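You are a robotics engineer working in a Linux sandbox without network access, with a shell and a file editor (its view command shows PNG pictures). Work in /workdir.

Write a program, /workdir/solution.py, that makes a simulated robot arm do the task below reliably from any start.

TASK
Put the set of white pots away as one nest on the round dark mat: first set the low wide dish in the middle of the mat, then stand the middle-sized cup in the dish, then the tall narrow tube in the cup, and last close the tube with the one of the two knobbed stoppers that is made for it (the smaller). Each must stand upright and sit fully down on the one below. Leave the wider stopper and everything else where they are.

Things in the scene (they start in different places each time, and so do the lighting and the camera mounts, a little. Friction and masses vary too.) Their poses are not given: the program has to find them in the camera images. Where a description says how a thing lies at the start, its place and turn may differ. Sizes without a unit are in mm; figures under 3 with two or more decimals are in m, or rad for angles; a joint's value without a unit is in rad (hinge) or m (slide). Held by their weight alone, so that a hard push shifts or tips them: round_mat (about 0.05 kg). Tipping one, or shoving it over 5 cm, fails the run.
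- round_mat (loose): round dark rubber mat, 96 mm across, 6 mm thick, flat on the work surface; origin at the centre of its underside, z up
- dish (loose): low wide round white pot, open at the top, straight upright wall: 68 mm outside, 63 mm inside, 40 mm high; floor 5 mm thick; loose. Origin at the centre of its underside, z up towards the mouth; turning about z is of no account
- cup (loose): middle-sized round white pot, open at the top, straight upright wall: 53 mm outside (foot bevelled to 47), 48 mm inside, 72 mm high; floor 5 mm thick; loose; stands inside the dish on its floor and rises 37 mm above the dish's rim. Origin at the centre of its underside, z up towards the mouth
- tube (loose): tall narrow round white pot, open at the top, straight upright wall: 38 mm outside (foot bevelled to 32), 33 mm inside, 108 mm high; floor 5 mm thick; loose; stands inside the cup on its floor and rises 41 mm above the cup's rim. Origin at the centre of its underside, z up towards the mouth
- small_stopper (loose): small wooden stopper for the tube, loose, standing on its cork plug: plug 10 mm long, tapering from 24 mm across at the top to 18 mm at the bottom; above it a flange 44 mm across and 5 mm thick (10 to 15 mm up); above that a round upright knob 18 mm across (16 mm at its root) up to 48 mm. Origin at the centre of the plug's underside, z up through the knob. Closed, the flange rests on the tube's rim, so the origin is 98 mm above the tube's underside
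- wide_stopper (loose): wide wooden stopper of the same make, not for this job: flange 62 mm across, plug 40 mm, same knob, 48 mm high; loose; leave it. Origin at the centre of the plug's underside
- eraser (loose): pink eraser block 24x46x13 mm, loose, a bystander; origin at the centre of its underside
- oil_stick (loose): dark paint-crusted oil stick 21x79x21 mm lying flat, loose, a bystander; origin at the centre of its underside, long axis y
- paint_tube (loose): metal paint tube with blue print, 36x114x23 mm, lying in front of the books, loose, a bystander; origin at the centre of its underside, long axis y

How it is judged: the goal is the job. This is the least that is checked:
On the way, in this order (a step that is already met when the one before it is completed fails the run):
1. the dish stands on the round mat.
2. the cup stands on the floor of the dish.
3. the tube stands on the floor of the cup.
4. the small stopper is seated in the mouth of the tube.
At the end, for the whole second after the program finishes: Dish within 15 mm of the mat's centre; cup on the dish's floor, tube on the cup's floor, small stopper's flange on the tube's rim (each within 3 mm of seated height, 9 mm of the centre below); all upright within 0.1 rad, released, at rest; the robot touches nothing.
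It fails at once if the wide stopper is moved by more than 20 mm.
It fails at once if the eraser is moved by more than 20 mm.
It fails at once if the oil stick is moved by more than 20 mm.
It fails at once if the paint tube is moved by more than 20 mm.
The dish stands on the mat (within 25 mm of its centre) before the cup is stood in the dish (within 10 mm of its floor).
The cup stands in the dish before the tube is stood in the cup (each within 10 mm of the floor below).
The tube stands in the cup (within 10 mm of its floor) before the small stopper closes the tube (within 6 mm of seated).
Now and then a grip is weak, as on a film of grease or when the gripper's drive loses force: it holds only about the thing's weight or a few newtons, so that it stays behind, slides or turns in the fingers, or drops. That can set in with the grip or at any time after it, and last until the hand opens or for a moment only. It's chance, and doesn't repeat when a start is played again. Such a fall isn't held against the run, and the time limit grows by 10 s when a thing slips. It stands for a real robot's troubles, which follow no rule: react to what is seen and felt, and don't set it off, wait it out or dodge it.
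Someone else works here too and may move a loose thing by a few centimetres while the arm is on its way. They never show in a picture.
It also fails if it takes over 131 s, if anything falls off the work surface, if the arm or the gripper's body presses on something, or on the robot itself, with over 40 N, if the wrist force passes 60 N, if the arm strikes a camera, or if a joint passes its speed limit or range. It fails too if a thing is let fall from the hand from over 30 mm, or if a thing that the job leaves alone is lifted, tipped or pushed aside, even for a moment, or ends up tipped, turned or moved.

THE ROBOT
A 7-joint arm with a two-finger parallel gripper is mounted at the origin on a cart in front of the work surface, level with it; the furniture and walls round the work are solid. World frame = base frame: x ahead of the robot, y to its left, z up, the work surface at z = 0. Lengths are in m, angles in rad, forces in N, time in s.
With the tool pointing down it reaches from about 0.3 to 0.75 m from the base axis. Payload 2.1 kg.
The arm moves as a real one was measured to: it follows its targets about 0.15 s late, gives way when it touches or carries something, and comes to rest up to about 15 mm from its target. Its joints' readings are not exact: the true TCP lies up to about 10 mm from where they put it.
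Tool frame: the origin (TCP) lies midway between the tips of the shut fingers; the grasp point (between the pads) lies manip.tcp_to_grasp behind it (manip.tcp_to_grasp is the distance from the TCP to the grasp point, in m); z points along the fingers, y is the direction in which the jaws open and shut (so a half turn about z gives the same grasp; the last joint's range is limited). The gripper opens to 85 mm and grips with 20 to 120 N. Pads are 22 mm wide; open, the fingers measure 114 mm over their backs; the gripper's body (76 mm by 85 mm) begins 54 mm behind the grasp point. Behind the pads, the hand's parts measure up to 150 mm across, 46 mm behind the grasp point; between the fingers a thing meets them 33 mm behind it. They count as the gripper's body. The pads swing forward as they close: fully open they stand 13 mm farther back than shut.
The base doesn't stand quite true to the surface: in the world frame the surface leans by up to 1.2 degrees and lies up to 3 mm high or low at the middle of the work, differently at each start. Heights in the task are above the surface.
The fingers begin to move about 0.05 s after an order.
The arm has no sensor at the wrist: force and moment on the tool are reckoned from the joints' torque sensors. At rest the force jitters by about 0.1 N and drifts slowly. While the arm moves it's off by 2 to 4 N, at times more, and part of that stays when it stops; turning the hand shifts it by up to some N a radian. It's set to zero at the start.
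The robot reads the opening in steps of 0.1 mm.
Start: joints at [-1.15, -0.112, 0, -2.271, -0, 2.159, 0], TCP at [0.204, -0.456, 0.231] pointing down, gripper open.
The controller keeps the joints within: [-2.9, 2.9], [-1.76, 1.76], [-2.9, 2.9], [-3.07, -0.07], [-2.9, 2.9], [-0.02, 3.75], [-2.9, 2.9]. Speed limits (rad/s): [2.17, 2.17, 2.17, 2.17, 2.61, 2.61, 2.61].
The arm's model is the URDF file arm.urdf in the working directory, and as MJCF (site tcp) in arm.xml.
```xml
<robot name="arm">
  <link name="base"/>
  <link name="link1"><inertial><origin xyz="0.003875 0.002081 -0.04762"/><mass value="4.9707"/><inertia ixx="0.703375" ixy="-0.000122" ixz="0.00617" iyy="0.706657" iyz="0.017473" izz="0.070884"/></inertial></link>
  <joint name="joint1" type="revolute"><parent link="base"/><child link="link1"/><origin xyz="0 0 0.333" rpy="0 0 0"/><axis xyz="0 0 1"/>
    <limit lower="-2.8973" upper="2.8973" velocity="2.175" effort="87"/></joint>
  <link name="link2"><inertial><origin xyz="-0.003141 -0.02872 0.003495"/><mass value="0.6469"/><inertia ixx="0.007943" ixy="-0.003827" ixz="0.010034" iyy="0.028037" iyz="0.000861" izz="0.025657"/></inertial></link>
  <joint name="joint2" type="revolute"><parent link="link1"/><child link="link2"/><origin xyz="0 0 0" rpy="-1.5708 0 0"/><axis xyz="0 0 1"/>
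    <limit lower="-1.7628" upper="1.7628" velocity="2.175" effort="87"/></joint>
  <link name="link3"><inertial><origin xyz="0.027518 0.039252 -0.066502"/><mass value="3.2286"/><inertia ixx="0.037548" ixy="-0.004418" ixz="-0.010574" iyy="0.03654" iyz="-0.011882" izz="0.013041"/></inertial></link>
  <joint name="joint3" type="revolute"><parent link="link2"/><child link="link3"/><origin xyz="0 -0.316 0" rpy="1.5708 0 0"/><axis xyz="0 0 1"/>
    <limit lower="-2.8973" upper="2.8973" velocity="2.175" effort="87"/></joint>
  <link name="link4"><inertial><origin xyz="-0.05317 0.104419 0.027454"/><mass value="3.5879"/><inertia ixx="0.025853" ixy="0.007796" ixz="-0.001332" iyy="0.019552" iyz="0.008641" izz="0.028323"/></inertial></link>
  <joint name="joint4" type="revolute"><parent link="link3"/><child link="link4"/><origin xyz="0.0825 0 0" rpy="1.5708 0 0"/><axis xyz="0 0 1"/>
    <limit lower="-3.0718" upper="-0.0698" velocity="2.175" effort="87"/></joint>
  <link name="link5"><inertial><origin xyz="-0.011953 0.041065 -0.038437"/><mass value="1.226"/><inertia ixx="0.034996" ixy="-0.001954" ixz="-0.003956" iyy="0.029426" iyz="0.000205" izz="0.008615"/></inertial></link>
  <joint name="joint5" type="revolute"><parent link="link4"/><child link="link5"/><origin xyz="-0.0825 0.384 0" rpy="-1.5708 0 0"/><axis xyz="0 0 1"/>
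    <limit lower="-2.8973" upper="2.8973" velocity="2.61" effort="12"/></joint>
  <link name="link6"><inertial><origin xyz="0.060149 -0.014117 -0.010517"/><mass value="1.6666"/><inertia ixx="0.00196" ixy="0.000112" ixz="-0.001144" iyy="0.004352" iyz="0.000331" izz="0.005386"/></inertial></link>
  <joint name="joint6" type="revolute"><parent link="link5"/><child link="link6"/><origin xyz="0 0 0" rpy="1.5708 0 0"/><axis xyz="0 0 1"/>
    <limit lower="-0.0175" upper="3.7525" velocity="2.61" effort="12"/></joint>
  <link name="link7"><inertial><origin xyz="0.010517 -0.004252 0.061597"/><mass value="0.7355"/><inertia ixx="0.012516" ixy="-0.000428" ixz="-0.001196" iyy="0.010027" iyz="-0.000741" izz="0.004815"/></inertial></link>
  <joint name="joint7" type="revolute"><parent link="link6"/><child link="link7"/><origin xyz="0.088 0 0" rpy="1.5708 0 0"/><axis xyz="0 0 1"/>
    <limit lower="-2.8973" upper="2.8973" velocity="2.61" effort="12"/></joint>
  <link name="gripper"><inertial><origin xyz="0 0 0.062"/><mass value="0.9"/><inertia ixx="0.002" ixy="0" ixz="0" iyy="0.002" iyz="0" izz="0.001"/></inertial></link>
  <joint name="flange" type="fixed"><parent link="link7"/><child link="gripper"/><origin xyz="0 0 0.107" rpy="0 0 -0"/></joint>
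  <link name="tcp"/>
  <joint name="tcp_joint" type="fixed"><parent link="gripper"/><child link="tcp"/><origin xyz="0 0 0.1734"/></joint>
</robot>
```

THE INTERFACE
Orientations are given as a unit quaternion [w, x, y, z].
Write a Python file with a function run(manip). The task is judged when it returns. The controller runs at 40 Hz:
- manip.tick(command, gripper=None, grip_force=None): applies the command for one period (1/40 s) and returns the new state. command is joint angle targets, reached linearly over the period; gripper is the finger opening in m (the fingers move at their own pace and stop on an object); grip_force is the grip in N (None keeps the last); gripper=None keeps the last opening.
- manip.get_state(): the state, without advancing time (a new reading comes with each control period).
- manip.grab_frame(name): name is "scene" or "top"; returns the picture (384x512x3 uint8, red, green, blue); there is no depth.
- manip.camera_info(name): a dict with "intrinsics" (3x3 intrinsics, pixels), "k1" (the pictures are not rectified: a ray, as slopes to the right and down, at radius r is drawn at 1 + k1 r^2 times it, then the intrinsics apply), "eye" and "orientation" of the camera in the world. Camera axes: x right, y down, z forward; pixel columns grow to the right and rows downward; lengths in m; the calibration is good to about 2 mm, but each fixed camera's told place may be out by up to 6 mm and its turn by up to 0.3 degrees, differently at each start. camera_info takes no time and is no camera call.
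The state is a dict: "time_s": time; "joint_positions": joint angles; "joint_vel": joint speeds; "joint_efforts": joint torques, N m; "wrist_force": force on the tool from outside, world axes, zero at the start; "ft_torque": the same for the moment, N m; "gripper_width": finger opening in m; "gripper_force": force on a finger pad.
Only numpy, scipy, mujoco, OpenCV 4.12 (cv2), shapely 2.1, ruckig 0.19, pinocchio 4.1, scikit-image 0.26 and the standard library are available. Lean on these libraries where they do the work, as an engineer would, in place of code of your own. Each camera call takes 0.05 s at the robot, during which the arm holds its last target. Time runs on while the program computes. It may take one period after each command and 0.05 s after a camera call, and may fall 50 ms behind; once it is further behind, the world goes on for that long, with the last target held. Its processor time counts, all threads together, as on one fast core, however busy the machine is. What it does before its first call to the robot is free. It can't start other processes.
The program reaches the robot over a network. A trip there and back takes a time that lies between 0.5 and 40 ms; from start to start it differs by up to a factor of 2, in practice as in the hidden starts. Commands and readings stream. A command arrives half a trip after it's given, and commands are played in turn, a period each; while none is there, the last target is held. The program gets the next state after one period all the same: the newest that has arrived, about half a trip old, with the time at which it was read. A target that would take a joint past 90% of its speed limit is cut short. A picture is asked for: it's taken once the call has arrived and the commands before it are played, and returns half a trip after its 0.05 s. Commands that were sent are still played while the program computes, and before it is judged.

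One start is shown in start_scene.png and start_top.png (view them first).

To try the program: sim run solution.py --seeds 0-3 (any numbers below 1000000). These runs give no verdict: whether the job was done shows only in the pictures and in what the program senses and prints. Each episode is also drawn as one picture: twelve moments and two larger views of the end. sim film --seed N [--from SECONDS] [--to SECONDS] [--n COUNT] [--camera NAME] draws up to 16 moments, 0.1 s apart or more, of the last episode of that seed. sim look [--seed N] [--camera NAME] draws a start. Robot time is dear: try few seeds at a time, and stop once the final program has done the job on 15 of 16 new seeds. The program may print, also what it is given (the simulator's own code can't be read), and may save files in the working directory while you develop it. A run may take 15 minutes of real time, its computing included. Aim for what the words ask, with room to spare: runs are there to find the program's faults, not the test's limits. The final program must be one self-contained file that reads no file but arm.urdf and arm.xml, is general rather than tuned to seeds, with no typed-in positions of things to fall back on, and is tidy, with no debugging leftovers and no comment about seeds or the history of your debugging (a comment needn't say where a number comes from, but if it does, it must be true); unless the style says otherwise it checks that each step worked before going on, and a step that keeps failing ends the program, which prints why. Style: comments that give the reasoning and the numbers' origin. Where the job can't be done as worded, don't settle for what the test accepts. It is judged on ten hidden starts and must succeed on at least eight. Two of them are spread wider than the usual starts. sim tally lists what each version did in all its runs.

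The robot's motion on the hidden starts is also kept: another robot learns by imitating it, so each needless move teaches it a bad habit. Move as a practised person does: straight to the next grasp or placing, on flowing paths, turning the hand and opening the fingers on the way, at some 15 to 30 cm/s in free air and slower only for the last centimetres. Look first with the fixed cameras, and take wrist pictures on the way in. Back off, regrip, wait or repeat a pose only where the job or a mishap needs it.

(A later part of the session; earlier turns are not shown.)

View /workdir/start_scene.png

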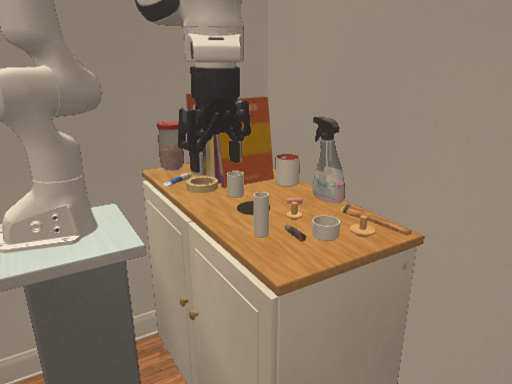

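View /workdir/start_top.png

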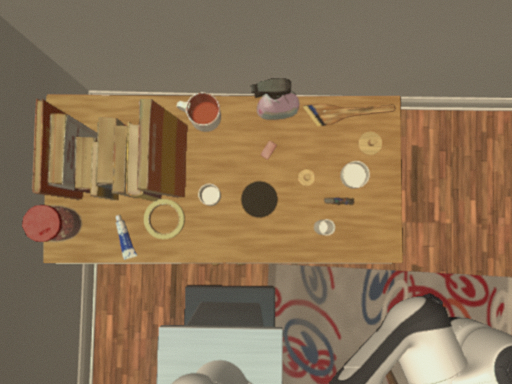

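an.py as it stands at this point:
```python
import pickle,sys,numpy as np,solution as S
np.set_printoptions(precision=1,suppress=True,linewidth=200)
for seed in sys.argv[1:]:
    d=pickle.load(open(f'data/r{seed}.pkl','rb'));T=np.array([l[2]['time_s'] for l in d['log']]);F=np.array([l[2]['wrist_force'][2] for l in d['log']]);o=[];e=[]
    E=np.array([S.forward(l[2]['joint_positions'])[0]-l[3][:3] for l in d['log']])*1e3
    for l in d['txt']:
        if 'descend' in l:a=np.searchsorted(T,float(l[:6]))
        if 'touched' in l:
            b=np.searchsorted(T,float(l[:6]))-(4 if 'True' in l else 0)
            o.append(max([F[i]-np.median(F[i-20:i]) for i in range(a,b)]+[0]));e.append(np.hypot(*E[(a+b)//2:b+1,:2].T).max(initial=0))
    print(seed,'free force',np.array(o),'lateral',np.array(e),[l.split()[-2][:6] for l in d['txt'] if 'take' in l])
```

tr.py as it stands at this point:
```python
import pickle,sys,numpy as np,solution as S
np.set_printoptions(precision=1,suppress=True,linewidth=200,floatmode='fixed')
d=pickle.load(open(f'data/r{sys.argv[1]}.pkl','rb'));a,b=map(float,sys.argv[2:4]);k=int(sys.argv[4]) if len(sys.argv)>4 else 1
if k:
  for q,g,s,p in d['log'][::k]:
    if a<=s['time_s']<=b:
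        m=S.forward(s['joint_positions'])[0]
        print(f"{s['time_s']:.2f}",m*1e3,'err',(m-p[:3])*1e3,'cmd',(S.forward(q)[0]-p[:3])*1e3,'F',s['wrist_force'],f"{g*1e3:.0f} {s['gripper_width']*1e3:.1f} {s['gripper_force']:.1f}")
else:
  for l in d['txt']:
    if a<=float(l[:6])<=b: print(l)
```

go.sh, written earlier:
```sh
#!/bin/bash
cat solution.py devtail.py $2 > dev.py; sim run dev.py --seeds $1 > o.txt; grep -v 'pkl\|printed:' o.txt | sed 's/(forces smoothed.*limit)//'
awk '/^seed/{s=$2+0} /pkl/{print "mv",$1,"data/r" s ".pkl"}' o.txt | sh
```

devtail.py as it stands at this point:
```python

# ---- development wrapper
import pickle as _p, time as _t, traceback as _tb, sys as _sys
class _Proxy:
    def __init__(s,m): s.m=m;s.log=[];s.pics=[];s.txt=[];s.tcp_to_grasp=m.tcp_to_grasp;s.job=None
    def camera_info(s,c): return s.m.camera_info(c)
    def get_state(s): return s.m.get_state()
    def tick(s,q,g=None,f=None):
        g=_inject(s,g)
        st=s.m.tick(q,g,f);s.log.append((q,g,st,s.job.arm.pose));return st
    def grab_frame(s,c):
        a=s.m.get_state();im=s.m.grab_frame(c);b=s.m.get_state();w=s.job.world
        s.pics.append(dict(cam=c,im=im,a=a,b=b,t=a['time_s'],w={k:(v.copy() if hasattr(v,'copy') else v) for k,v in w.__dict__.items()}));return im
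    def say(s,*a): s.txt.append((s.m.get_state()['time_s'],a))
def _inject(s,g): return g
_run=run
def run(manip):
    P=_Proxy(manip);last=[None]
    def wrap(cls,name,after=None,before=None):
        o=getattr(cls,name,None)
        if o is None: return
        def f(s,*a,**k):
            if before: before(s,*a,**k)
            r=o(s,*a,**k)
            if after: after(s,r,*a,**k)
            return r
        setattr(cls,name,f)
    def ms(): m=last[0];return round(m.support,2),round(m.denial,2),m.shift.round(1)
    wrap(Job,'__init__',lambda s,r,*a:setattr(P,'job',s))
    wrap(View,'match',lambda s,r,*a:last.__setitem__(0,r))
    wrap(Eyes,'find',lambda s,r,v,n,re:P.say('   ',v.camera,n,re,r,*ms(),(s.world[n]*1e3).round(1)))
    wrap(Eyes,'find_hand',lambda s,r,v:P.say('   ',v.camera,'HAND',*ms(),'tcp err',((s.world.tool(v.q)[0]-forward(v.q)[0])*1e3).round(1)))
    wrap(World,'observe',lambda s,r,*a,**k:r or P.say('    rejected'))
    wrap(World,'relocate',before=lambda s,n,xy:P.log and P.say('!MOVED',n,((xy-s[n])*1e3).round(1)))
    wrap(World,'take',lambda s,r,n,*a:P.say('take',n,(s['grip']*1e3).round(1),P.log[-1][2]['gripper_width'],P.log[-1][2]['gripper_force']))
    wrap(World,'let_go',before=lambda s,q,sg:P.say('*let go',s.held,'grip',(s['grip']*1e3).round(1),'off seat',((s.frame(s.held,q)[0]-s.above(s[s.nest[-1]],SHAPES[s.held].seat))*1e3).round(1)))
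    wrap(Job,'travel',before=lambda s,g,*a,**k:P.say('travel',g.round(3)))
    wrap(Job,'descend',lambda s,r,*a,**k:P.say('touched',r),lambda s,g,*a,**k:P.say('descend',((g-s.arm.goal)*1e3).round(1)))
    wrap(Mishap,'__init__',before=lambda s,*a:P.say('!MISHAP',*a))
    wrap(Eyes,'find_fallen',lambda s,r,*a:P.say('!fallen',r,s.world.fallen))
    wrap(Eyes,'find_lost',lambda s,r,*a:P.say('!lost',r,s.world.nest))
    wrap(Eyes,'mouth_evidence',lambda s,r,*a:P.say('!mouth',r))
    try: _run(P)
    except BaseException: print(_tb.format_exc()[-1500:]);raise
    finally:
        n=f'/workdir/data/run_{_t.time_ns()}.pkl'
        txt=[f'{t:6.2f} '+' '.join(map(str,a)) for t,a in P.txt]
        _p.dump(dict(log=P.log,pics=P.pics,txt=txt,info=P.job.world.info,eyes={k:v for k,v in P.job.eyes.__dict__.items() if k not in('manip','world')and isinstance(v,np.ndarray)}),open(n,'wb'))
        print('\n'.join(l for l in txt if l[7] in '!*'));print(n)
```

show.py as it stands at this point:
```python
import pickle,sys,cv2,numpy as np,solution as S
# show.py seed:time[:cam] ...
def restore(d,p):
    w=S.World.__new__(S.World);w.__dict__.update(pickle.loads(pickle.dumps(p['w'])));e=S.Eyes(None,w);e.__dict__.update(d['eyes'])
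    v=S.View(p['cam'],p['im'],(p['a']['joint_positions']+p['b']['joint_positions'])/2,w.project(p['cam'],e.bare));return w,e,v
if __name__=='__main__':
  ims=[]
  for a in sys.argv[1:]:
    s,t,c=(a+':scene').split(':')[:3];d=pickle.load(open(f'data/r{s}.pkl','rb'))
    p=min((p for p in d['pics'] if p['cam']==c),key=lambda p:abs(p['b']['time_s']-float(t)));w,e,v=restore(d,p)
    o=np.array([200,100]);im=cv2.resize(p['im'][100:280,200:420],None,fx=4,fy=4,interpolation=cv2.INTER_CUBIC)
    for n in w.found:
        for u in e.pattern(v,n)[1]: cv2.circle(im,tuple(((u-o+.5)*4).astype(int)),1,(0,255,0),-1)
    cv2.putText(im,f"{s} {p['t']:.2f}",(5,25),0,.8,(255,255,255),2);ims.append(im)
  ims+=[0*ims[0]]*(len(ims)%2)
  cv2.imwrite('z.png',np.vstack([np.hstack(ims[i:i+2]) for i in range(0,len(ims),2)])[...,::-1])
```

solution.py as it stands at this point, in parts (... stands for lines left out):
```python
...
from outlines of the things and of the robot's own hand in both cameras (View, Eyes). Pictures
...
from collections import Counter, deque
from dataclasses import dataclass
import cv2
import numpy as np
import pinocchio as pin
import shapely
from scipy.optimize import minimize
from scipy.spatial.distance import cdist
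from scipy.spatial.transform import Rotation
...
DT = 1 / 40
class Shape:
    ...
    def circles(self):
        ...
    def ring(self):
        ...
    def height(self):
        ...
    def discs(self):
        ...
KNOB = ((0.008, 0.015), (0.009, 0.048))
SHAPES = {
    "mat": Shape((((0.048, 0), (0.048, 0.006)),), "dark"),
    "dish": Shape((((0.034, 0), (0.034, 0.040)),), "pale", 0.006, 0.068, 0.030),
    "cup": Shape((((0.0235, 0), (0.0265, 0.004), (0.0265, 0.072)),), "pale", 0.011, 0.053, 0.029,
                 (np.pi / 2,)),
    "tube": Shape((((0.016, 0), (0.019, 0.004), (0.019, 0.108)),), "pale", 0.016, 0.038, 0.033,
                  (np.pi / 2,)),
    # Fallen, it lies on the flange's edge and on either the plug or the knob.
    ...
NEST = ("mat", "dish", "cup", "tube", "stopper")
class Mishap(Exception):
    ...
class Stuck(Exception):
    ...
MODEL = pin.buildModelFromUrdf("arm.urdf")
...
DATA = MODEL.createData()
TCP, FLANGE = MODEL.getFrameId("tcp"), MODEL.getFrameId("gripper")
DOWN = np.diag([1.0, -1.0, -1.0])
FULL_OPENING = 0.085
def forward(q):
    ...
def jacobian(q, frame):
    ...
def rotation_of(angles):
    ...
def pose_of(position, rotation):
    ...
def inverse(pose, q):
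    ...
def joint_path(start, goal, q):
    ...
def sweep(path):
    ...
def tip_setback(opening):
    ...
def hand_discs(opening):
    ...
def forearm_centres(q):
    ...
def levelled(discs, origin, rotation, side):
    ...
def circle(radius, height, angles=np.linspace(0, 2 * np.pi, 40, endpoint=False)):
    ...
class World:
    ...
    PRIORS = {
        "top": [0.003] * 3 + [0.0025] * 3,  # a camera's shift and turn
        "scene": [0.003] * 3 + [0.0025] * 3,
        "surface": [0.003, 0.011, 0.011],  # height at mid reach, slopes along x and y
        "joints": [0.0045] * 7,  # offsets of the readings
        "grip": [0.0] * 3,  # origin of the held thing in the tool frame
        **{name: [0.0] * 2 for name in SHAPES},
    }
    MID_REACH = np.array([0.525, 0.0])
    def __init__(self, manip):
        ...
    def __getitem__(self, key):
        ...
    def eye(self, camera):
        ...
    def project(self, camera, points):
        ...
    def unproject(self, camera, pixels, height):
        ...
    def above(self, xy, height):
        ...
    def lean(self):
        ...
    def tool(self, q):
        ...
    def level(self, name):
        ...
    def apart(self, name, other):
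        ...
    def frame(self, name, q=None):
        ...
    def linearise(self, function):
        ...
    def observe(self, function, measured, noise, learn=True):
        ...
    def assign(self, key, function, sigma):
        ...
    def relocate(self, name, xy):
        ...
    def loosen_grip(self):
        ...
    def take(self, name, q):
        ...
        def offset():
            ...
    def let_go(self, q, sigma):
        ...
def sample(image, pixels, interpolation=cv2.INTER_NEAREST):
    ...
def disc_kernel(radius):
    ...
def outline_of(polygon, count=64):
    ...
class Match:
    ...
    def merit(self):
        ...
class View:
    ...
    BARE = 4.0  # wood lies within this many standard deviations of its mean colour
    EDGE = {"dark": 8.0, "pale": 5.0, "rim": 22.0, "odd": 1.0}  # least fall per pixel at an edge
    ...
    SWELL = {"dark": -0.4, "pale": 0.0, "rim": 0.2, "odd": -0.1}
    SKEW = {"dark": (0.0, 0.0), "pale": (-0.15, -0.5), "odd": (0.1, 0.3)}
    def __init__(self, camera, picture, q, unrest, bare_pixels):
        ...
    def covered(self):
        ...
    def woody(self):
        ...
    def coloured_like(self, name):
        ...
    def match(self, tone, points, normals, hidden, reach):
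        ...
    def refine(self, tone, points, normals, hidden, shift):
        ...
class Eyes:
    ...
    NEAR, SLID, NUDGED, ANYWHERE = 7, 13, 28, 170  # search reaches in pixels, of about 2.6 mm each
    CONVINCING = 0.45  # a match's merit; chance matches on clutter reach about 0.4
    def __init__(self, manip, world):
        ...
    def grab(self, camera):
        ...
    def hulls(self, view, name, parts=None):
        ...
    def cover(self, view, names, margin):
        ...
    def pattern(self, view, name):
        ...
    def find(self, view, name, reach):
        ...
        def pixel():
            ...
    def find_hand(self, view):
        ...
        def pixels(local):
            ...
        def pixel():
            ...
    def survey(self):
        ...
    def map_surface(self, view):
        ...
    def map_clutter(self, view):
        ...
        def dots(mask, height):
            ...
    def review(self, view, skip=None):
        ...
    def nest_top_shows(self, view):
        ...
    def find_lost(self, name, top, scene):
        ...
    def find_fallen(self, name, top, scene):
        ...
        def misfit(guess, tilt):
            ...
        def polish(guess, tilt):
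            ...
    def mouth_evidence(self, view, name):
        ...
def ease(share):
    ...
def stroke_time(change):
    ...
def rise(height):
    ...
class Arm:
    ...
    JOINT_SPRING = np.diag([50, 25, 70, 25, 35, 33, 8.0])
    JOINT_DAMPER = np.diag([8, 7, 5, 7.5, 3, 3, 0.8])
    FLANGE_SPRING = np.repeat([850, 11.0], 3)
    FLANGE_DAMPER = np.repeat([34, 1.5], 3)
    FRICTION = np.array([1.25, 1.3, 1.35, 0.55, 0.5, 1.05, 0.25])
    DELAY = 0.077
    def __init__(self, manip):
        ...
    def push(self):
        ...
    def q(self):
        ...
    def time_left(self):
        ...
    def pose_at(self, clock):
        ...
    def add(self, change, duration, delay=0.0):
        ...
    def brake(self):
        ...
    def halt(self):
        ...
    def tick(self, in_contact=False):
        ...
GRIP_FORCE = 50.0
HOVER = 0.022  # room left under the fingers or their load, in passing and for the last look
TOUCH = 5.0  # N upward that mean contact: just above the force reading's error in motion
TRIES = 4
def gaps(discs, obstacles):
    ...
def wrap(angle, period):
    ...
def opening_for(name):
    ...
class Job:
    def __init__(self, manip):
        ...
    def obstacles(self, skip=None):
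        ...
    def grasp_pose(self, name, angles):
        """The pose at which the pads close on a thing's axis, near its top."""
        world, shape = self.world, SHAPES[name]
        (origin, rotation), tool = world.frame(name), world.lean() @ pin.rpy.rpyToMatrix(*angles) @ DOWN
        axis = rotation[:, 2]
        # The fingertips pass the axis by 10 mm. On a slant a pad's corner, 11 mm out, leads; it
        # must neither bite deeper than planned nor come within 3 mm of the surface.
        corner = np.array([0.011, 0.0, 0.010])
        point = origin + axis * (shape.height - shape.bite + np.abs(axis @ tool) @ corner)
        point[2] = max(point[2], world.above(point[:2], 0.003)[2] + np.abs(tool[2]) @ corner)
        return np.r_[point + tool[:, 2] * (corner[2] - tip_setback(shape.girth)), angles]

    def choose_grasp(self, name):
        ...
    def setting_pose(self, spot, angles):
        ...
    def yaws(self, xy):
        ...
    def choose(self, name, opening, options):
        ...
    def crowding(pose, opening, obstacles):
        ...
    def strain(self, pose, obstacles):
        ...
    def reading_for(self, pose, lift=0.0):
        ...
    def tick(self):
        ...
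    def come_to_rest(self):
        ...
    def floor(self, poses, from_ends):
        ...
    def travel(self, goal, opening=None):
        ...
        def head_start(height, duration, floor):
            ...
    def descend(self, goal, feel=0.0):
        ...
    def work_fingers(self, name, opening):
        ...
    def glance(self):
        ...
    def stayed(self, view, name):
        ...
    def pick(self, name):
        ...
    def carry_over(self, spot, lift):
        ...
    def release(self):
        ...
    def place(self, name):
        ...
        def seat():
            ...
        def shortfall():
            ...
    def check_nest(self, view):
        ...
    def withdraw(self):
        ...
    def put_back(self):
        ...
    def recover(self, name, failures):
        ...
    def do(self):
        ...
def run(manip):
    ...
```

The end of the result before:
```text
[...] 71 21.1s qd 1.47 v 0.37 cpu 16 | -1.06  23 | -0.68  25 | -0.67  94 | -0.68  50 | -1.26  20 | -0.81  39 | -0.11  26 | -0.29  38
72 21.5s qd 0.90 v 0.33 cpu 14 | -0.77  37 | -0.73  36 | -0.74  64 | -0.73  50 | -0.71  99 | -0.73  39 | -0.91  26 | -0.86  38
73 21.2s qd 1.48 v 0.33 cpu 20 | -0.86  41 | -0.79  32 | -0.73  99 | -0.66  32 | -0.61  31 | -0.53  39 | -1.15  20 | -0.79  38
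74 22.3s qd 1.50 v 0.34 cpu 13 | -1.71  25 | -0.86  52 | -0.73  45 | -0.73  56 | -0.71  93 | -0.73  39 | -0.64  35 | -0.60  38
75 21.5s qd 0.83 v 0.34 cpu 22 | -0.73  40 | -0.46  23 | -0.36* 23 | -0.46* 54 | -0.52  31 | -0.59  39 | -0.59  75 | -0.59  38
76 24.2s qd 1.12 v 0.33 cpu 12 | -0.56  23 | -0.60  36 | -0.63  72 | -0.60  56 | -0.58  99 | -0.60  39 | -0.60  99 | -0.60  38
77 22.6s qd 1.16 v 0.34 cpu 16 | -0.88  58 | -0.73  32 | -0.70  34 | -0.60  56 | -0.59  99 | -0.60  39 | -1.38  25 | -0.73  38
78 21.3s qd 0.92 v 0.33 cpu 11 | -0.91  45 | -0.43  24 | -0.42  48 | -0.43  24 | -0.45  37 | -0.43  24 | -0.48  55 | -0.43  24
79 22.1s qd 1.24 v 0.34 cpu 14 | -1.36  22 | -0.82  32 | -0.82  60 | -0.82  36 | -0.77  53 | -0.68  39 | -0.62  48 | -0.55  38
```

```bash
cd /workdir; ./go.sh 5 | head -40 && ! grep -q Traceback o.txt && ./go.sh 7-12 | grep -v drawn | head -100 && ./go.sh 40; python an.py 5 7 8 9 10 11 12 40
```

```text
seed 5: ran (25.99 s, 0.28 s of it while the program computed)
  peaks : {'wrist_N': 10.69, 'joint_speed': 0.34}
    The nest stands on the mat, closed with the small stopper.
      7.33 *let go dish grip [ 0.6 -0.1 17.6] off seat [-229.4 -196.2   -4.1]
     12.95 *let go cup grip [-1.9 -0.1 46.6] off seat [ -23.2 -243.1   -3.9]
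     18.79 *let go tube grip [ 0.4 -0.  76.7] off seat [-114.9 -190.3   -3.1]
     23.70 *let go stopper grip [-0.4 -0.1 22.8] off seat [-132.3 -101.5   -1.6]
seed 5 drawn, picture: /workdir/pics/film_29_5.png
1 run
seed 7: ran (36.8 s, 0.32 s of it while the program computed)
  peaks : {'wrist_N': 11.18, 'joint_speed': 0.55}
    The nest stands on the mat, closed with the small stopper.
      6.55 *let go dish grip [ 0.2 -0.1 18.5] off seat [  55.  -193.1   -2.7]
     11.04 *let go cup grip [-1.2  0.  47.5] off seat [109.9  21.9   1.3]
     16.82 *let go tube grip [-0.8  0.  76.9] off seat [ 193.7 -108.     0.3]
     19.56 !MOVED stopper [-3.2 28. ]
     20.38 !MOVED stopper [  4.2 -29.7]
     21.68 !MISHAP the fingers did not close on it squarely
     21.75 !MOVED stopper [  4.2 -31.3]
     22.78 !MOVED stopper [-4.1 27.7]
     23.60 !MOVED stopper [  3.  -29.7]
     24.93 !MISHAP the fingers did not close on it squarely
     27.68 !MOVED stopper [  4.9 -27.9]
     27.68 !lost True ['mat', 'dish', 'cup', 'tube', 'stopper']
     34.52 *let go stopper grip [-0.2  0.  22.9] off seat [ 199.4 -378.9   -3.7]
seed 8: ran (23.32 s, 0.16 s of it while the program computed)
  peaks : {'wrist_N': 10.29, 'joint_speed': 0.36}; upsets: ['dish was moved 16 mm at 1.2 s']
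    The nest stands on the mat, closed with the small stopper.
      1.68 !MOVED dish [10.9 15.5]
      5.65 *let go dish grip [ 0.2 -0.1 18.5] off seat [ 68.2 152.4  -1.8]
     11.21 *let go cup grip [-0.6 -0.  46.6] off seat [  33.7 -224.9    0.5]
     16.17 *let go tube grip [ 0.8 -0.  76.5] off seat [-86.7 -72.1   0.8]
     21.10 *let go stopper grip [ 0.5 -0.  23.3] off seat [27.1 86.   0.1]
seed 9: ran (26.55 s, 0.27 s of it while the program computed)
  peaks : {'wrist_N': 12.02, 'joint_speed': 0.5}; upsets: ['dish was moved 22 mm at 2.4 s']
    The nest stands on the mat, closed with the small stopper.
      2.95 !MOVED dish [-19.8 -11.2]
      6.67 *let go dish grip [-2.  -0.  19.9] off seat [ 7.500e+01 -1.664e+02 -1.000e-01]
     12.58 *let go cup grip [-1.1 -0.  47. ] off seat [ 1.426e+02 -2.305e+02  1.000e-01]
     17.60 *let go tube grip [-0.6  0.  76.3] off seat [136.9 -17.7  -1.4]
     24.26 *let go stopper grip [-0.3 -0.  23.5] off seat [  94.6 -326.2    1.5]
seed 10: ran (23.96 s, 0.21 s of it while the program computed)
  peaks : {'wrist_N': 10.88, 'joint_speed': 0.4}
    The nest stands on the mat, closed with the small stopper.
      6.12 *let go dish grip [-0.1  0.  18.4] off seat [111.5 371.4   0.4]
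     11.36 *let go cup grip [-2.4 -0.  46.3] off seat [174.5 103.2  -1.3]
     16.52 *let go tube grip [-0.4 -0.  76.9] off seat [ 31.3 169.1   0.8]
     21.66 *let go stopper grip [-1.1 -0.  23. ] off seat [97.   5.6 -1. ]
seed 11: ran (24.17 s, 0.15 s of it while the program computed)
  peaks : {'wrist_N': 8.83, 'joint_speed': 0.56}
    The nest stands on the mat, closed with the small stopper.
      6.43 *let go dish grip [-0.  -0.2 17.9] off seat [ -15.  -263.6    1.6]
     11.12 *let go cup grip [ 1.5 -0.1 46.4] off seat [-114.5   70.9   -2.2]
     16.55 *let go tube grip [-1.3  0.1 76. ] off seat [134.  -46.6  -3.1]
     21.96 *let go stopper grip [-0.4 -0.  22. ] off seat [  77.  -208.8    2. ]
seed 12: ran (25.16 s, 0.2 s of it while the program computed)
  peaks : {'wrist_N': 13.4, 'joint_speed': 0.38}
    The nest stands on the mat, closed with the small stopper.
      5.73 *let go dish grip [-0.9 -0.  16.2] off seat [115.3  21.5   1. ]
     11.33 *let go cup grip [-1.9 -0.  47.4] off seat [196.9 155.6   1. ]
     16.43 *let go tube grip [-2.6  0.  77.9] off seat [ 35.  190.2   9.7]
     22.93 *let go stopper grip [ 1.3  0.  22.8] off seat [119.5 283.8  -1.4]
6 run
seed 40: ran (30.25 s, 0.22 s of it while the program computed)
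  peaks : {'wrist_N': 12.48, 'joint_speed': 0.49}
    The nest stands on the mat, closed with the small stopper.
      6.34 *let go dish grip [ 0.3 -0.1 17.4] off seat [  17.5 -249.3    1.6]
      9.54 *let go cup grip [-0.6  0.  47. ] off seat [-26.6 101.5  51.3]
      9.54 !MISHAP it slipped from the fingers
     14.00 *let go cup grip [-1.4 -0.  47.6] off seat [ 29.8 -97.1   0.1]
     19.92 *let go tube grip [-0.  -0.  77.6] off seat [-140.5 -192.8    3.4]
     27.97 *let go stopper grip [ 5.9  0.  24.3] off seat [-131.5 -341.6    4.5]
seed 40 drawn, picture: /workdir/pics/film_36_40.png
1 run
5 free force [2.4 2.4 1.8 1.8 2.6 4.8 2.2 2.4] lateral [2.1 1.7 0.4 0.8 0.6 1.1 0.7 1.2] ['0.0656', '0.0520', '0.0360', '0.0163']
7 free force [1.7 4.4 1.6 1.9 2.4 2.6 1.8 1.4 2.4 4.6] lateral [2.1 0.9 1.1 2.2 1.5 1.7 1.4 1.5 0.6 1.3] ['0.0665', '0.0518', '0.0375', '0.0163']
8 free force [2.6 1.8 2.5 2.2 2.  3.3 1.7 1.6] lateral [1.7 1.5 1.1 0.7 1.1 0.7 1.3 2.4] ['0.0649', '0.0520', '0.0371', '0.0163']
9 free force [2.2 1.1 1.5 1.7 1.6 2.9 2.4 4.2] lateral [1.7 1.3 1.2 0.9 1.3 2.4 1.6 1.1] ['0.0656', '0.0506', '0.0357', '0.0162']
10 free force [2.4 2.6 2.3 3.3 2.3 2.  1.8 2. ] lateral [2.2 1.3 0.8 1.2 1.4 0.6 1.2 1.3] ['0.0652', '0.0517', '0.0372', '0.0163']
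11 free force [1.1 1.4 3.  2.5 1.8 3.2 2.7 1.8] lateral [2.2 1.6 1.2 1.  1.6 1.5 0.8 1.5] ['0.0650', '0.0518', '0.0362', '0.0163']
12 free force [1.7 1.3 1.3 3.  2.1 2.2 2.9 4.1] lateral [2.1 0.8 0.7 1.1 1.4 0.6 0.6 1.3] ['0.0667', '0.0512', '0.0359', '0.0164']
40 free force [2.1 1.5 2.1 3.3 3.5 2.1 4.3 1.3 3. ] lateral [2.1 1.2 0.8 0.8 2.1 0.8 0.5 1.9 1.2] ['0.0669', '0.0510', '0.0511', '0.0376', '0.0162']
```

```bash
cd /workdir; sed -i 's/(corner\[2\] - tip_setback/(corner[2] + tip_setback/' solution.py; sed -i 's/s.above(s\[s.nest\[-1\]\]/s.above(s[NEST[NEST.index(s.held)-1]]/' devtail.py; sed -i "s/\/2,w.project/\/2,0,w.project/" show.py;  python tr.py 7 16.8 21.8 0; python tr.py 5 17.3 18.8 1; python tr.py 40 8.9 9.7 1; python show.py 7:19.56 7:20.38 7:16.9:top 7:27.6:top
```

View /workdir/z.png

```text
 16.82 touched True
 16.82 *let go tube grip [-0.8  0.  76.9] off seat [ 193.7 -108.     0.3]
 16.90     top HAND 0.94 0.0 [-0.2  0.2] tcp err [ 2.3  6.3 -3.2]
 16.90     rejected
 16.90     top mat 7 hidden 0.27 0.02 [-5.7  7.3] [ 622.7 -334.8]
 16.90     rejected
 16.90     top dish 7 hidden 0.3 0.0 [ 6.4 -5. ] [ 626.1 -333.5]
 16.90     top stopper 7 seen 0.97 0.03 [-0. -0.] [424.2  44.3]
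 16.90     top wide stopper 7 seen 0.89 0.11 [-0.  -0.3] [581.2   8.1]
 16.97     scene HAND 0.91 0.0 [0.3 0.2] tcp err [ 2.2  6.2 -3.3]
 16.97     scene mat 7 seen 0.66 0.0 [-0.1  0.2] [ 622.5 -334.8]
 16.97     scene dish 7 seen 0.72 0.0 [ 0.  -0.4] [ 625.9 -333.5]
 16.97     scene cup 7 hidden 0.17 0.09 [7.3 6.9] [ 624.8 -334.2]
 16.97     rejected
 16.97     scene stopper 7 hidden 0.61 0.09 [-4.7 -2.8] [424.   44.3]
 16.97     scene wide stopper 7 seen 0.83 0.0 [-0.  -0.2] [581.    8.1]
 16.99 travel [ 0.425  0.04   0.074  0.016  0.006 -1.075]
 19.56     scene HAND 0.85 0.0 [ 0.9 -1.3] tcp err [-1.6  3.5 -2.2]
 19.56     scene tube 7 hidden 0.09 0.05 [-6.7  1. ] [ 624.7 -333. ]
 19.56     rejected
 19.56 !MOVED stopper [-3.2 28. ]
 19.56     scene stopper 7 glimpsed 0.55 0.14 [-0.2  0. ] [420.2  72.5]
 19.56     scene stopper 28 glimpsed 0.55 0.14 [-0.2  0. ] [420.2  72.5]
 19.56 travel [ 0.422  0.068  0.074  0.012  0.013 -1.586]
 20.38     scene HAND 1.0 0.0 [ 0.5 -0.1] tcp err [-1.9  3.1 -2.2]
 20.38     scene tube 7 hidden 0.06 0.09 [-7.6 -5.9] [ 624.5 -333.3]
 20.38     rejected
 20.38 !MOVED stopper [  4.2 -29.7]
 20.38     scene stopper 7 glimpsed 0.5 0.12 [-5.5 -2.8] [420.3  74.2]
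 20.38     scene stopper 28 glimpsed 0.5 0.12 [-5.5 -2.8] [420.3  74.2]
 20.38 descend [  0.7   2.7 -48.5   0.   -0.1   1. ]
 21.30 touched False
 21.39     top HAND 0.97 0.0 [0.2 0.3] tcp err [-2.3  3.1 -2.1]
 21.39     top mat 7 seen 0.73 0.03 [-0.1  0. ] [ 622.3 -334.9]
 21.39     top dish 7 glimpsed 0.44 0.0 [-0.5  0.2] [ 625.6 -333.6]
 21.39     top wide stopper 7 seen 0.89 0.11 [-0.1  0.1] [580.8   8.1]
 21.46     scene HAND 0.94 0.0 [ 0.5 -0. ] tcp err [-2.2  3.  -2. ]
 21.46     scene mat 7 seen 0.66 0.0 [-0.   0.2] [ 622.1 -335.2]
 21.46     scene dish 7 seen 0.72 0.0 [ 0.1 -0.4] [ 625.5 -333.9]
 21.46     scene cup 7 hidden 0.23 0.02 [-0.7  7.8] [ 624.5 -334.7]
 21.46     scene tube 7 hidden 0.06 0.05 [-6.6 -0.6] [ 624.3 -333.3]
 21.46     scene wide stopper 7 seen 0.83 0.0 [-0.1 -0.1] [580.5   7.9]
 21.68 !MISHAP the fingers did not close on it squarely
 21.75     scene HAND 0.91 0.0 [0.4 0. ] tcp err [-2.1  2.9 -2. ]
 21.75     rejected
 21.75 !MOVED stopper [  4.2 -31.3]
 21.75     scene stopper 7 seen 0.66 0.0 [-0.  -0.1] [424.2  44.3]
 21.75     scene stopper 28 seen 0.66 0.0 [-0.  -0.1] [424.2  44.3]
 21.75 travel [ 0.425  0.04   0.073  0.016  0.006 -1.073]
17.30 [ 406.1 -286.4  182.1] err [ 2.1  5.6 -2.5] cmd [ -0.4 -11.2  -2.8] F [-0.7 -1.0 -0.9] 0 36.1 50.1
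17.32 [ 404.3 -288.9  182.1] err [ 1.5  5.0 -1.9] cmd [  0.7 -10.6  -2.9] F [-0.7 -0.7 -2.1] 0 36.1 50.1
17.35 [ 402.7 -291.2  182.1] err [ 0.9  4.4 -1.2] cmd [ 1.3 -9.8 -2.6] F [-0.2 -0.5 -1.6] 0 36.1 50.1
17.44 [ 398.8 -297.1  181.6] err [-2.1 -0.1 -0.9] cmd [ 1.7 -8.9 -2.2] F [-0.8 -1.8 -1.6] 0 36.1 50.1
17.47 [ 398.5 -298.2  181.4] err [-1.7 -0.1 -0.3] cmd [ 2.1 -7.8 -2.6] F [-0.1 -1.7 -2.7] 0 36.1 50.1
17.49 [ 398.3 -299.0  181.1] err [-1.3 -0.1  0.1] cmd [ 2.4 -6.6 -2.6] F [-0.6 -1.3 -2.6] 0 36.1 50.1
17.52 [ 398.3 -299.6  180.8] err [-1.0 -0.1  0.6] cmd [ 2.5 -5.7 -2.7] F [ 0.3 -1.1 -3.0] 0 36.1 50.1
17.54 [ 398.4 -299.8  180.5] err [-0.6 -0.0  1.0] cmd [ 2.6 -5.1 -2.9] F [ 0.0 -1.1 -2.7] 0 36.1 50.1
17.57 [ 398.6 -300.0  180.1] err [-0.3 -0.1  1.5] cmd [ 2.6 -5.1 -3.6] F [ 0.7 -1.2 -2.4] 0 36.1 50.1
17.59 [ 398.8 -300.0  179.6] err [-0.0 -0.2  1.9] cmd [ 2.7 -5.1 -4.7] F [-0.1 -0.8 -2.5] 0 36.1 50.1
17.62 [ 398.9 -300.0  179.0] err [ 0.1 -0.3  2.3] cmd [ 2.8 -5.5 -6.4] F [-0.4 -0.2 -2.1] 0 36.1 50.1
17.64 [ 398.9 -299.9  178.3] err [ 0.0 -0.4  2.7] cmd [ 3.0 -5.9 -8.2] F [-0.1 -0.6 -1.8] 0 36.1 50.1
17.67 [ 398.9 -299.8  177.5] err [-0.1 -0.4  3.3] cmd [ 3.3 -6.0 -9.3] F [-0.2 -0.8 -1.4] 0 36.1 50.1
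17.69 [ 398.7 -299.7  176.5] err [-0.2 -0.5  3.9] cmd [  3.6  -6.2 -10.3] F [ 0.1 -1.1 -1.5] 0 36.1 50.1
17.72 [ 398.5 -299.6  175.3] err [-0.5 -0.4  4.6] cmd [  3.9  -6.3 -11.2] F [ 0.3 -1.6 -0.7] 0 36.1 50.1
17.74 [ 398.3 -299.4  173.8] err [-0.7 -0.4  5.2] cmd [  4.2  -6.4 -12.0] F [ 0.1 -1.9 -0.8] 0 36.1 50.1
17.77 [ 398.1 -299.3  172.0] err [-0.8 -0.3  5.8] cmd [  4.5  -6.4 -12.6] F [ 0.1 -1.3 -1.2] 0 36.1 50.1
17.79 [ 398.0 -299.2  169.9] err [-1.0 -0.2  6.3] cmd [  4.8  -6.3 -13.2] F [ 0.3 -2.0 -0.4] 0 36.1 50.1
17.82 [ 397.9 -299.2  167.5] err [-1.1 -0.1  6.8] cmd [  5.1  -6.2 -13.6] F [-1.3 -0.7 -0.9] 0 36.1 50.1
17.84 [ 397.8 -299.1  164.9] err [-1.1 -0.1  7.1] cmd [  5.3  -6.2 -14.0] F [-0.4 -0.7 -2.7] 0 36.1 50.1
17.87 [ 397.8 -299.1  162.1] err [-1.2 -0.1  7.5] cmd [  5.5  -6.1 -14.3] F [ 0.2 -1.6 -1.7] 0 36.1 50.1
17.89 [ 397.8 -299.2  159.1] err [-1.1 -0.2  7.7] cmd [  5.7  -6.1 -14.4] F [ 1.6 -2.1 -0.8] 0 36.1 50.1
17.92 [ 397.9 -299.2  155.9] err [-1.1 -0.2  7.9] cmd [  5.8  -6.0 -14.4] F [ 1.1 -0.6 -0.1] 0 36.1 50.1
17.94 [ 397.9 -299.3  152.5] err [-1.0 -0.3  8.1] cmd [  6.0  -5.9 -14.3] F [ 0.4 -1.0 -0.5] 0 36.1 50.1
17.97 [ 398.0 -299.4  149.1] err [-1.0 -0.4  8.1] cmd [  6.1  -5.8 -14.1] F [ 0.2 -0.4 -1.4] 0 36.1 50.1
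17.99 [ 398.1 -299.5  145.5] err [-0.9 -0.5  8.1] cmd [  6.1  -5.7 -13.7] F [ 2.7 -1.4 -1.4] 0 36.1 50.1
18.02 [ 398.2 -299.6  141.9] err [-0.8 -0.5  8.1] cmd [  6.2  -5.6 -13.2] F [ 0.6 -2.2 -1.5] 0 36.1 50.1
18.04 [ 398.2 -299.6  138.2] err [-0.8 -0.6  7.9] cmd [  6.2  -5.4 -12.6] F [-0.6 -2.5 -0.6] 0 36.1 50.1
18.07 [ 398.3 -299.7  134.6] err [-0.7 -0.7  7.7] cmd [  6.1  -5.3 -11.9] F [ 0.8 -2.5 -1.5] 0 36.1 50.1
18.09 [ 398.3 -299.8  130.9] err [-0.6 -0.8  7.5] cmd [  6.1  -5.1 -11.1] F [ 0.4 -3.1 -1.1] 0 36.1 50.1
18.12 [ 398.4 -299.8  127.4] err [-0.6 -0.8  7.1] cmd [  6.0  -4.9 -10.3] F [-0.5 -1.7 -0.9] 0 36.1 50.1
18.14 [ 398.4 -299.9  123.9] err [-0.6 -0.9  6.8] cmd [ 5.9 -4.7 -9.4] F [-0.6 -1.9 -0.5] 0 36.1 50.1
18.17 [ 398.4 -299.9  120.5] err [-0.5 -0.9  6.3] cmd [ 5.8 -4.5 -8.6] F [-1.2 -0.9 -0.9] 0 36.1 50.1
18.19 [ 398.5 -299.9  117.3] err [-0.5 -0.9  5.9] cmd [ 5.7 -4.3 -7.8] F [-1.4 -1.3 -0.3] 0 36.1 50.1
18.22 [ 398.5 -300.0  114.2] err [-0.5 -0.9  5.4] cmd [ 5.6 -4.2 -7.0] F [-1.8 -2.4  0.1] 0 36.1 50.1
18.24 [ 398.5 -299.9  111.4] err [-0.5 -0.9  5.0] cmd [ 5.5 -4.0 -6.2] F [ 0.3 -1.4 -1.0] 0 36.1 50.1
18.27 [ 398.5 -299.9  108.7] err [-0.5 -0.9  4.5] cmd [ 5.3 -3.8 -5.4] F [ 0.4 -1.0 -1.5] 0 36.1 50.1
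18.29 [ 398.5 -299.9  106.2] err [-0.5 -0.9  4.0] cmd [ 5.2 -3.6 -4.6] F [ 0.5 -0.5 -0.6] 0 36.1 50.1
18.32 [ 398.5 -299.8  103.9] err [-0.5 -0.8  3.6] cmd [ 5.1 -3.5 -3.8] F [ 0.3 -0.5 -0.9] 0 36.1 50.1
18.34 [ 398.5 -299.8  101.9] err [-0.5 -0.8  3.1] cmd [ 4.9 -3.3 -3.1] F [ 0.1 -0.2 -0.6] 0 36.1 50.1
18.37 [ 398.5 -299.7  100.0] err [-0.5 -0.7  2.7] cmd [ 4.8 -3.2 -2.5] F [-0.3 -0.2 -1.4] 0 36.1 50.1
18.39 [ 398.5 -299.7   98.4] err [-0.5 -0.7  2.3] cmd [ 4.7 -3.0 -2.1] F [-0.6 -0.6 -0.9] 0 36.1 50.1
18.42 [ 398.5 -299.6   96.9] err [-0.5 -0.6  1.9] cmd [ 4.7 -2.9 -1.7] F [ 0.3 -0.9 -1.2] 0 36.1 50.1
18.44 [ 398.4 -299.6   95.7] err [-0.5 -0.6  1.6] cmd [ 4.6 -2.9 -1.5] F [ 0.4 -0.9 -1.5] 0 36.1 50.1
18.47 [ 398.4 -299.5   94.6] err [-0.6 -0.5  1.3] cmd [ 4.6 -2.8 -1.5] F [ 0.4 -0.3 -1.9] 0 36.1 50.1
18.49 [ 398.4 -299.5   93.7] err [-0.6 -0.5  1.1] cmd [ 4.7 -2.8 -1.7] F [ 0.3 -1.1 -1.2] 0 36.1 50.1
18.52 [ 398.4 -299.4   93.0] err [-0.6 -0.4  1.0] cmd [ 4.8 -2.9 -2.2] F [ 0.2 -1.3 -0.7] 0 36.1 50.1
18.54 [ 398.3 -299.4   92.3] err [-0.6 -0.4  1.0] cmd [ 4.9 -2.9 -2.7] F [ 0.3 -1.4 -0.7] 0 36.1 50.1
18.57 [ 398.3 -299.4   91.8] err [-0.7 -0.3  1.1] cmd [ 4.9 -2.9 -2.7] F [ 0.1 -1.0 -0.2] 0 36.1 50.1
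18.59 [ 398.3 -299.3   91.3] err [-0.7 -0.3  1.2] cmd [ 5.0 -2.8 -2.6] F [ 0.4 -0.6 -0.3] 0 36.1 50.1
18.62 [ 398.3 -299.3   90.8] err [-0.7 -0.3  1.4] cmd [ 5.0 -2.8 -2.4] F [-0.4 -0.8 -0.1] 0 36.1 50.1
18.64 [ 398.3 -299.3   90.4] err [-0.7 -0.3  1.5] cmd [ 5.0 -2.8 -2.3] F [-0.7 -0.9  1.5] 0 36.1 50.2
18.67 [ 398.6 -299.5   90.3] err [-0.4 -0.5  2.0] cmd [ 5.0 -2.7 -2.2] F [-1.2 -1.4  4.0] 0 36.1 50.4
18.69 [ 398.8 -299.7   90.3] err [-0.2 -0.7  2.7] cmd [ 4.9 -2.6 -2.2] F [-0.9 -1.2  1.9] 0 36.1 50.2
18.72 [ 398.9 -299.7   90.3] err [-0.1 -0.7  3.2] cmd [ 4.8 -2.5 -2.2] F [-1.3 -0.9  4.0] 0 36.1 50.3
18.74 [ 398.9 -299.8   90.3] err [-0.1 -0.7  3.7] cmd [ 4.8 -2.4 -2.2] F [-1.4 -0.9  3.8] 0 36.1 50.4
18.77 [ 398.9 -299.8   90.3] err [-0.1 -0.7  4.1] cmd [ 4.7 -2.3 -2.3] F [-1.5 -0.9  4.3] 0 36.1 50.4
18.79 [ 398.9 -299.8   90.3] err [-0.1 -0.7  4.5] cmd [ 4.7 -2.2 -2.4] F [-1.2 -1.0  4.7] 0 36.1 50.4
8.92 [ 446.4 -202.8   54.0] err [1.1 0.1 0.7] cmd [ 2.3 -4.4 -1.0] F [ 0.6 -0.8 -1.5] 0 51.1 53.1
8.94 [ 446.2 -202.7   53.7] err [0.9 0.2 0.5] cmd [ 2.3 -4.4 -1.0] F [ 0.6 -0.7 -2.0] 0 51.1 53.2
8.97 [ 446.0 -202.7   53.5] err [0.7 0.2 0.3] cmd [ 1.8 -4.2 -0.5] F [ 0.2 -1.3  2.3] 0 51.1 53.7
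8.99 [ 446.0 -202.7   53.5] err [0.7 0.2 0.3] cmd [-0.4 -3.3  3.3] F [ 0.6 -0.6  2.5] 0 51.1 53.6
9.02 [ 446.0 -202.7   53.5] err [0.7 0.2 0.1] cmd [-4.1 -1.8  8.3] F [ 0.1 -0.6  1.1] 0 51.1 53.6
9.04 [ 446.0 -202.7   53.5] err [ 0.7  0.2 -0.4] cmd [-7.2 -0.5 12.8] F [ 0.5 -0.5  1.3] 0 51.1 53.6
9.07 [ 446.0 -202.7   53.5] err [ 0.7  0.2 -1.3] cmd [-8.8  0.1 16.1] F [ 0.7 -0.7  1.2] 0 50.5 60.6
9.09 [ 446.0 -202.7   53.5] err [ 0.7  0.2 -2.6] cmd [-9.1 -0.6 18.4] F [ 0.6 -1.0 -0.4] 0 50.5 60.4
9.12 [ 446.1 -202.7   53.7] err [ 0.8  0.3 -4.3] cmd [-8.8 -2.0 20.2] F [ 0.2 -0.6 -3.0] 0 50.5 59.3
9.14 [ 446.1 -202.7   54.0] err [ 0.7  0.6 -6.3] cmd [-8.3 -3.6 21.8] F [ 0.8 -0.5 -4.0] 0 51.1 29.6
9.17 [ 445.8 -202.6   54.6] err [ 0.3  1.2 -8.6] cmd [-7.7 -5.3 22.9] F [ 0.7 -0.1 -4.4] 0 51.1 28.4
9.19 [ 445.4 -202.5   55.7] err [ -0.3   2.2 -10.8] cmd [-7.1 -7.0 23.7] F [ 0.6 -0.3 -3.4] 0 51.2 25.4
9.22 [ 445.0 -202.6   57.3] err [ -1.0   3.3 -13.0] cmd [-6.4 -8.6 24.1] F [ 0.4  0.2 -3.1] 0 51.2 24.2
9.24 [ 444.7 -202.9   59.5] err [ -1.7   4.6 -14.8] cmd [ -5.4 -10.4  24.0] F [-0.3 -0.2 -4.0] 0 51.2 23.7
9.27 [ 444.5 -203.6   62.5] err [ -2.4   5.9 -16.4] cmd [ -4.4 -12.1  23.4] F [-1.4 -0.6 -4.8] 0 51.2 23.6
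9.29 [ 444.4 -204.8   66.0] err [ -3.1   7.2 -17.4] cmd [ -3.2 -13.9  22.4] F [-2.0 -0.6 -4.3] 0 51.2 23.3
9.32 [ 444.7 -206.5   70.2] err [ -3.5   8.3 -18.0] cmd [ -1.9 -15.6  21.0] F [ 0.0  0.6 -4.4] 0 51.2 22.8
9.34 [ 445.1 -208.8   75.0] err [ -3.9   9.3 -18.1] cmd [ -0.7 -17.3  19.2] F [-0.1  1.9 -3.8] 0 51.2 22.2
9.37 [ 445.8 -211.7   80.2] err [ -4.1  10.2 -17.8] cmd [  0.6 -18.8  17.1] F [-1.2  0.2 -3.2] 0 51.2 21.3
9.39 [ 446.6 -215.1   85.6] err [ -4.3  10.9 -16.9] cmd [  1.9 -20.2  14.7] F [-0.3  2.0 -2.2] 0 51.2 20.3
9.42 [ 447.6 -219.0   91.2] err [ -4.4  11.6 -15.8] cmd [  3.1 -21.5  12.1] F [-0.3  1.6 -0.8] 0 51.2 18.9
9.44 [ 448.7 -223.4   96.8] err [ -4.5  12.1 -14.3] cmd [  5.5 -23.2   7.2] F [ 0.1  0.5 -1.0] 0 51.2 17.2
9.47 [ 449.9 -228.1  102.3] err [ -4.5  12.6 -12.6] cmd [  7.6 -24.7   2.7] F [ 0.6 -0.9 -0.3] 0 51.2 14.7
9.49 [ 451.1 -233.2  107.4] err [ -4.6  12.9 -10.8] cmd [  8.8 -25.6  -0.3] F [ 0.3 -0.7 -1.3] 0 51.2 10.3
9.52 [ 452.5 -238.7  112.2] err [-4.6 13.2 -8.9] cmd [  9.7 -26.1  -2.6] F [-0.9 -0.5  1.0] 0 48.7 0.0
9.54 [ 453.9 -244.4  116.6] err [-4.6 13.5 -6.8] cmd [ 10.3 -26.4  -4.5] F [-0.5  0.7  0.2] 0 44.8 0.0
9.57 [ 455.3 -250.2  120.6] err [-4.7 13.6 -4.6] cmd [ 10.7 -26.2  -6.0] F [ 0.2  0.3 -0.5] 83 41.0 0.0
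9.59 [ 456.7 -256.2  123.9] err [-4.8 13.7 -2.6] cmd [  9.2 -23.4   1.2] F [-0.0  2.1  0.8] 83 37.1 0.0
9.62 [ 458.2 -262.3  126.6] err [-4.8 13.6 -1.2] cmd [  8.6 -21.4   1.3] F [-1.6  0.0  1.5] 83 34.9 0.0
9.64 [ 459.6 -268.5  128.6] err [-4.7 13.2 -0.5] cmd [  7.7 -19.2   1.3] F [-0.3 -0.2  1.5] 83 38.0 0.0
9.67 [ 461.2 -274.7  129.9] err [-4.4 12.4 -0.4] cmd [  6.7 -16.6   1.4] F [-0.1 -0.2  0.7] 83 41.6 0.0
9.69 [ 462.6 -280.7  130.8] err [-4.1 11.3 -0.5] cmd [  5.4 -13.9   1.6] F [ 0.1 -2.0  0.7] 83 45.2 0.0
```

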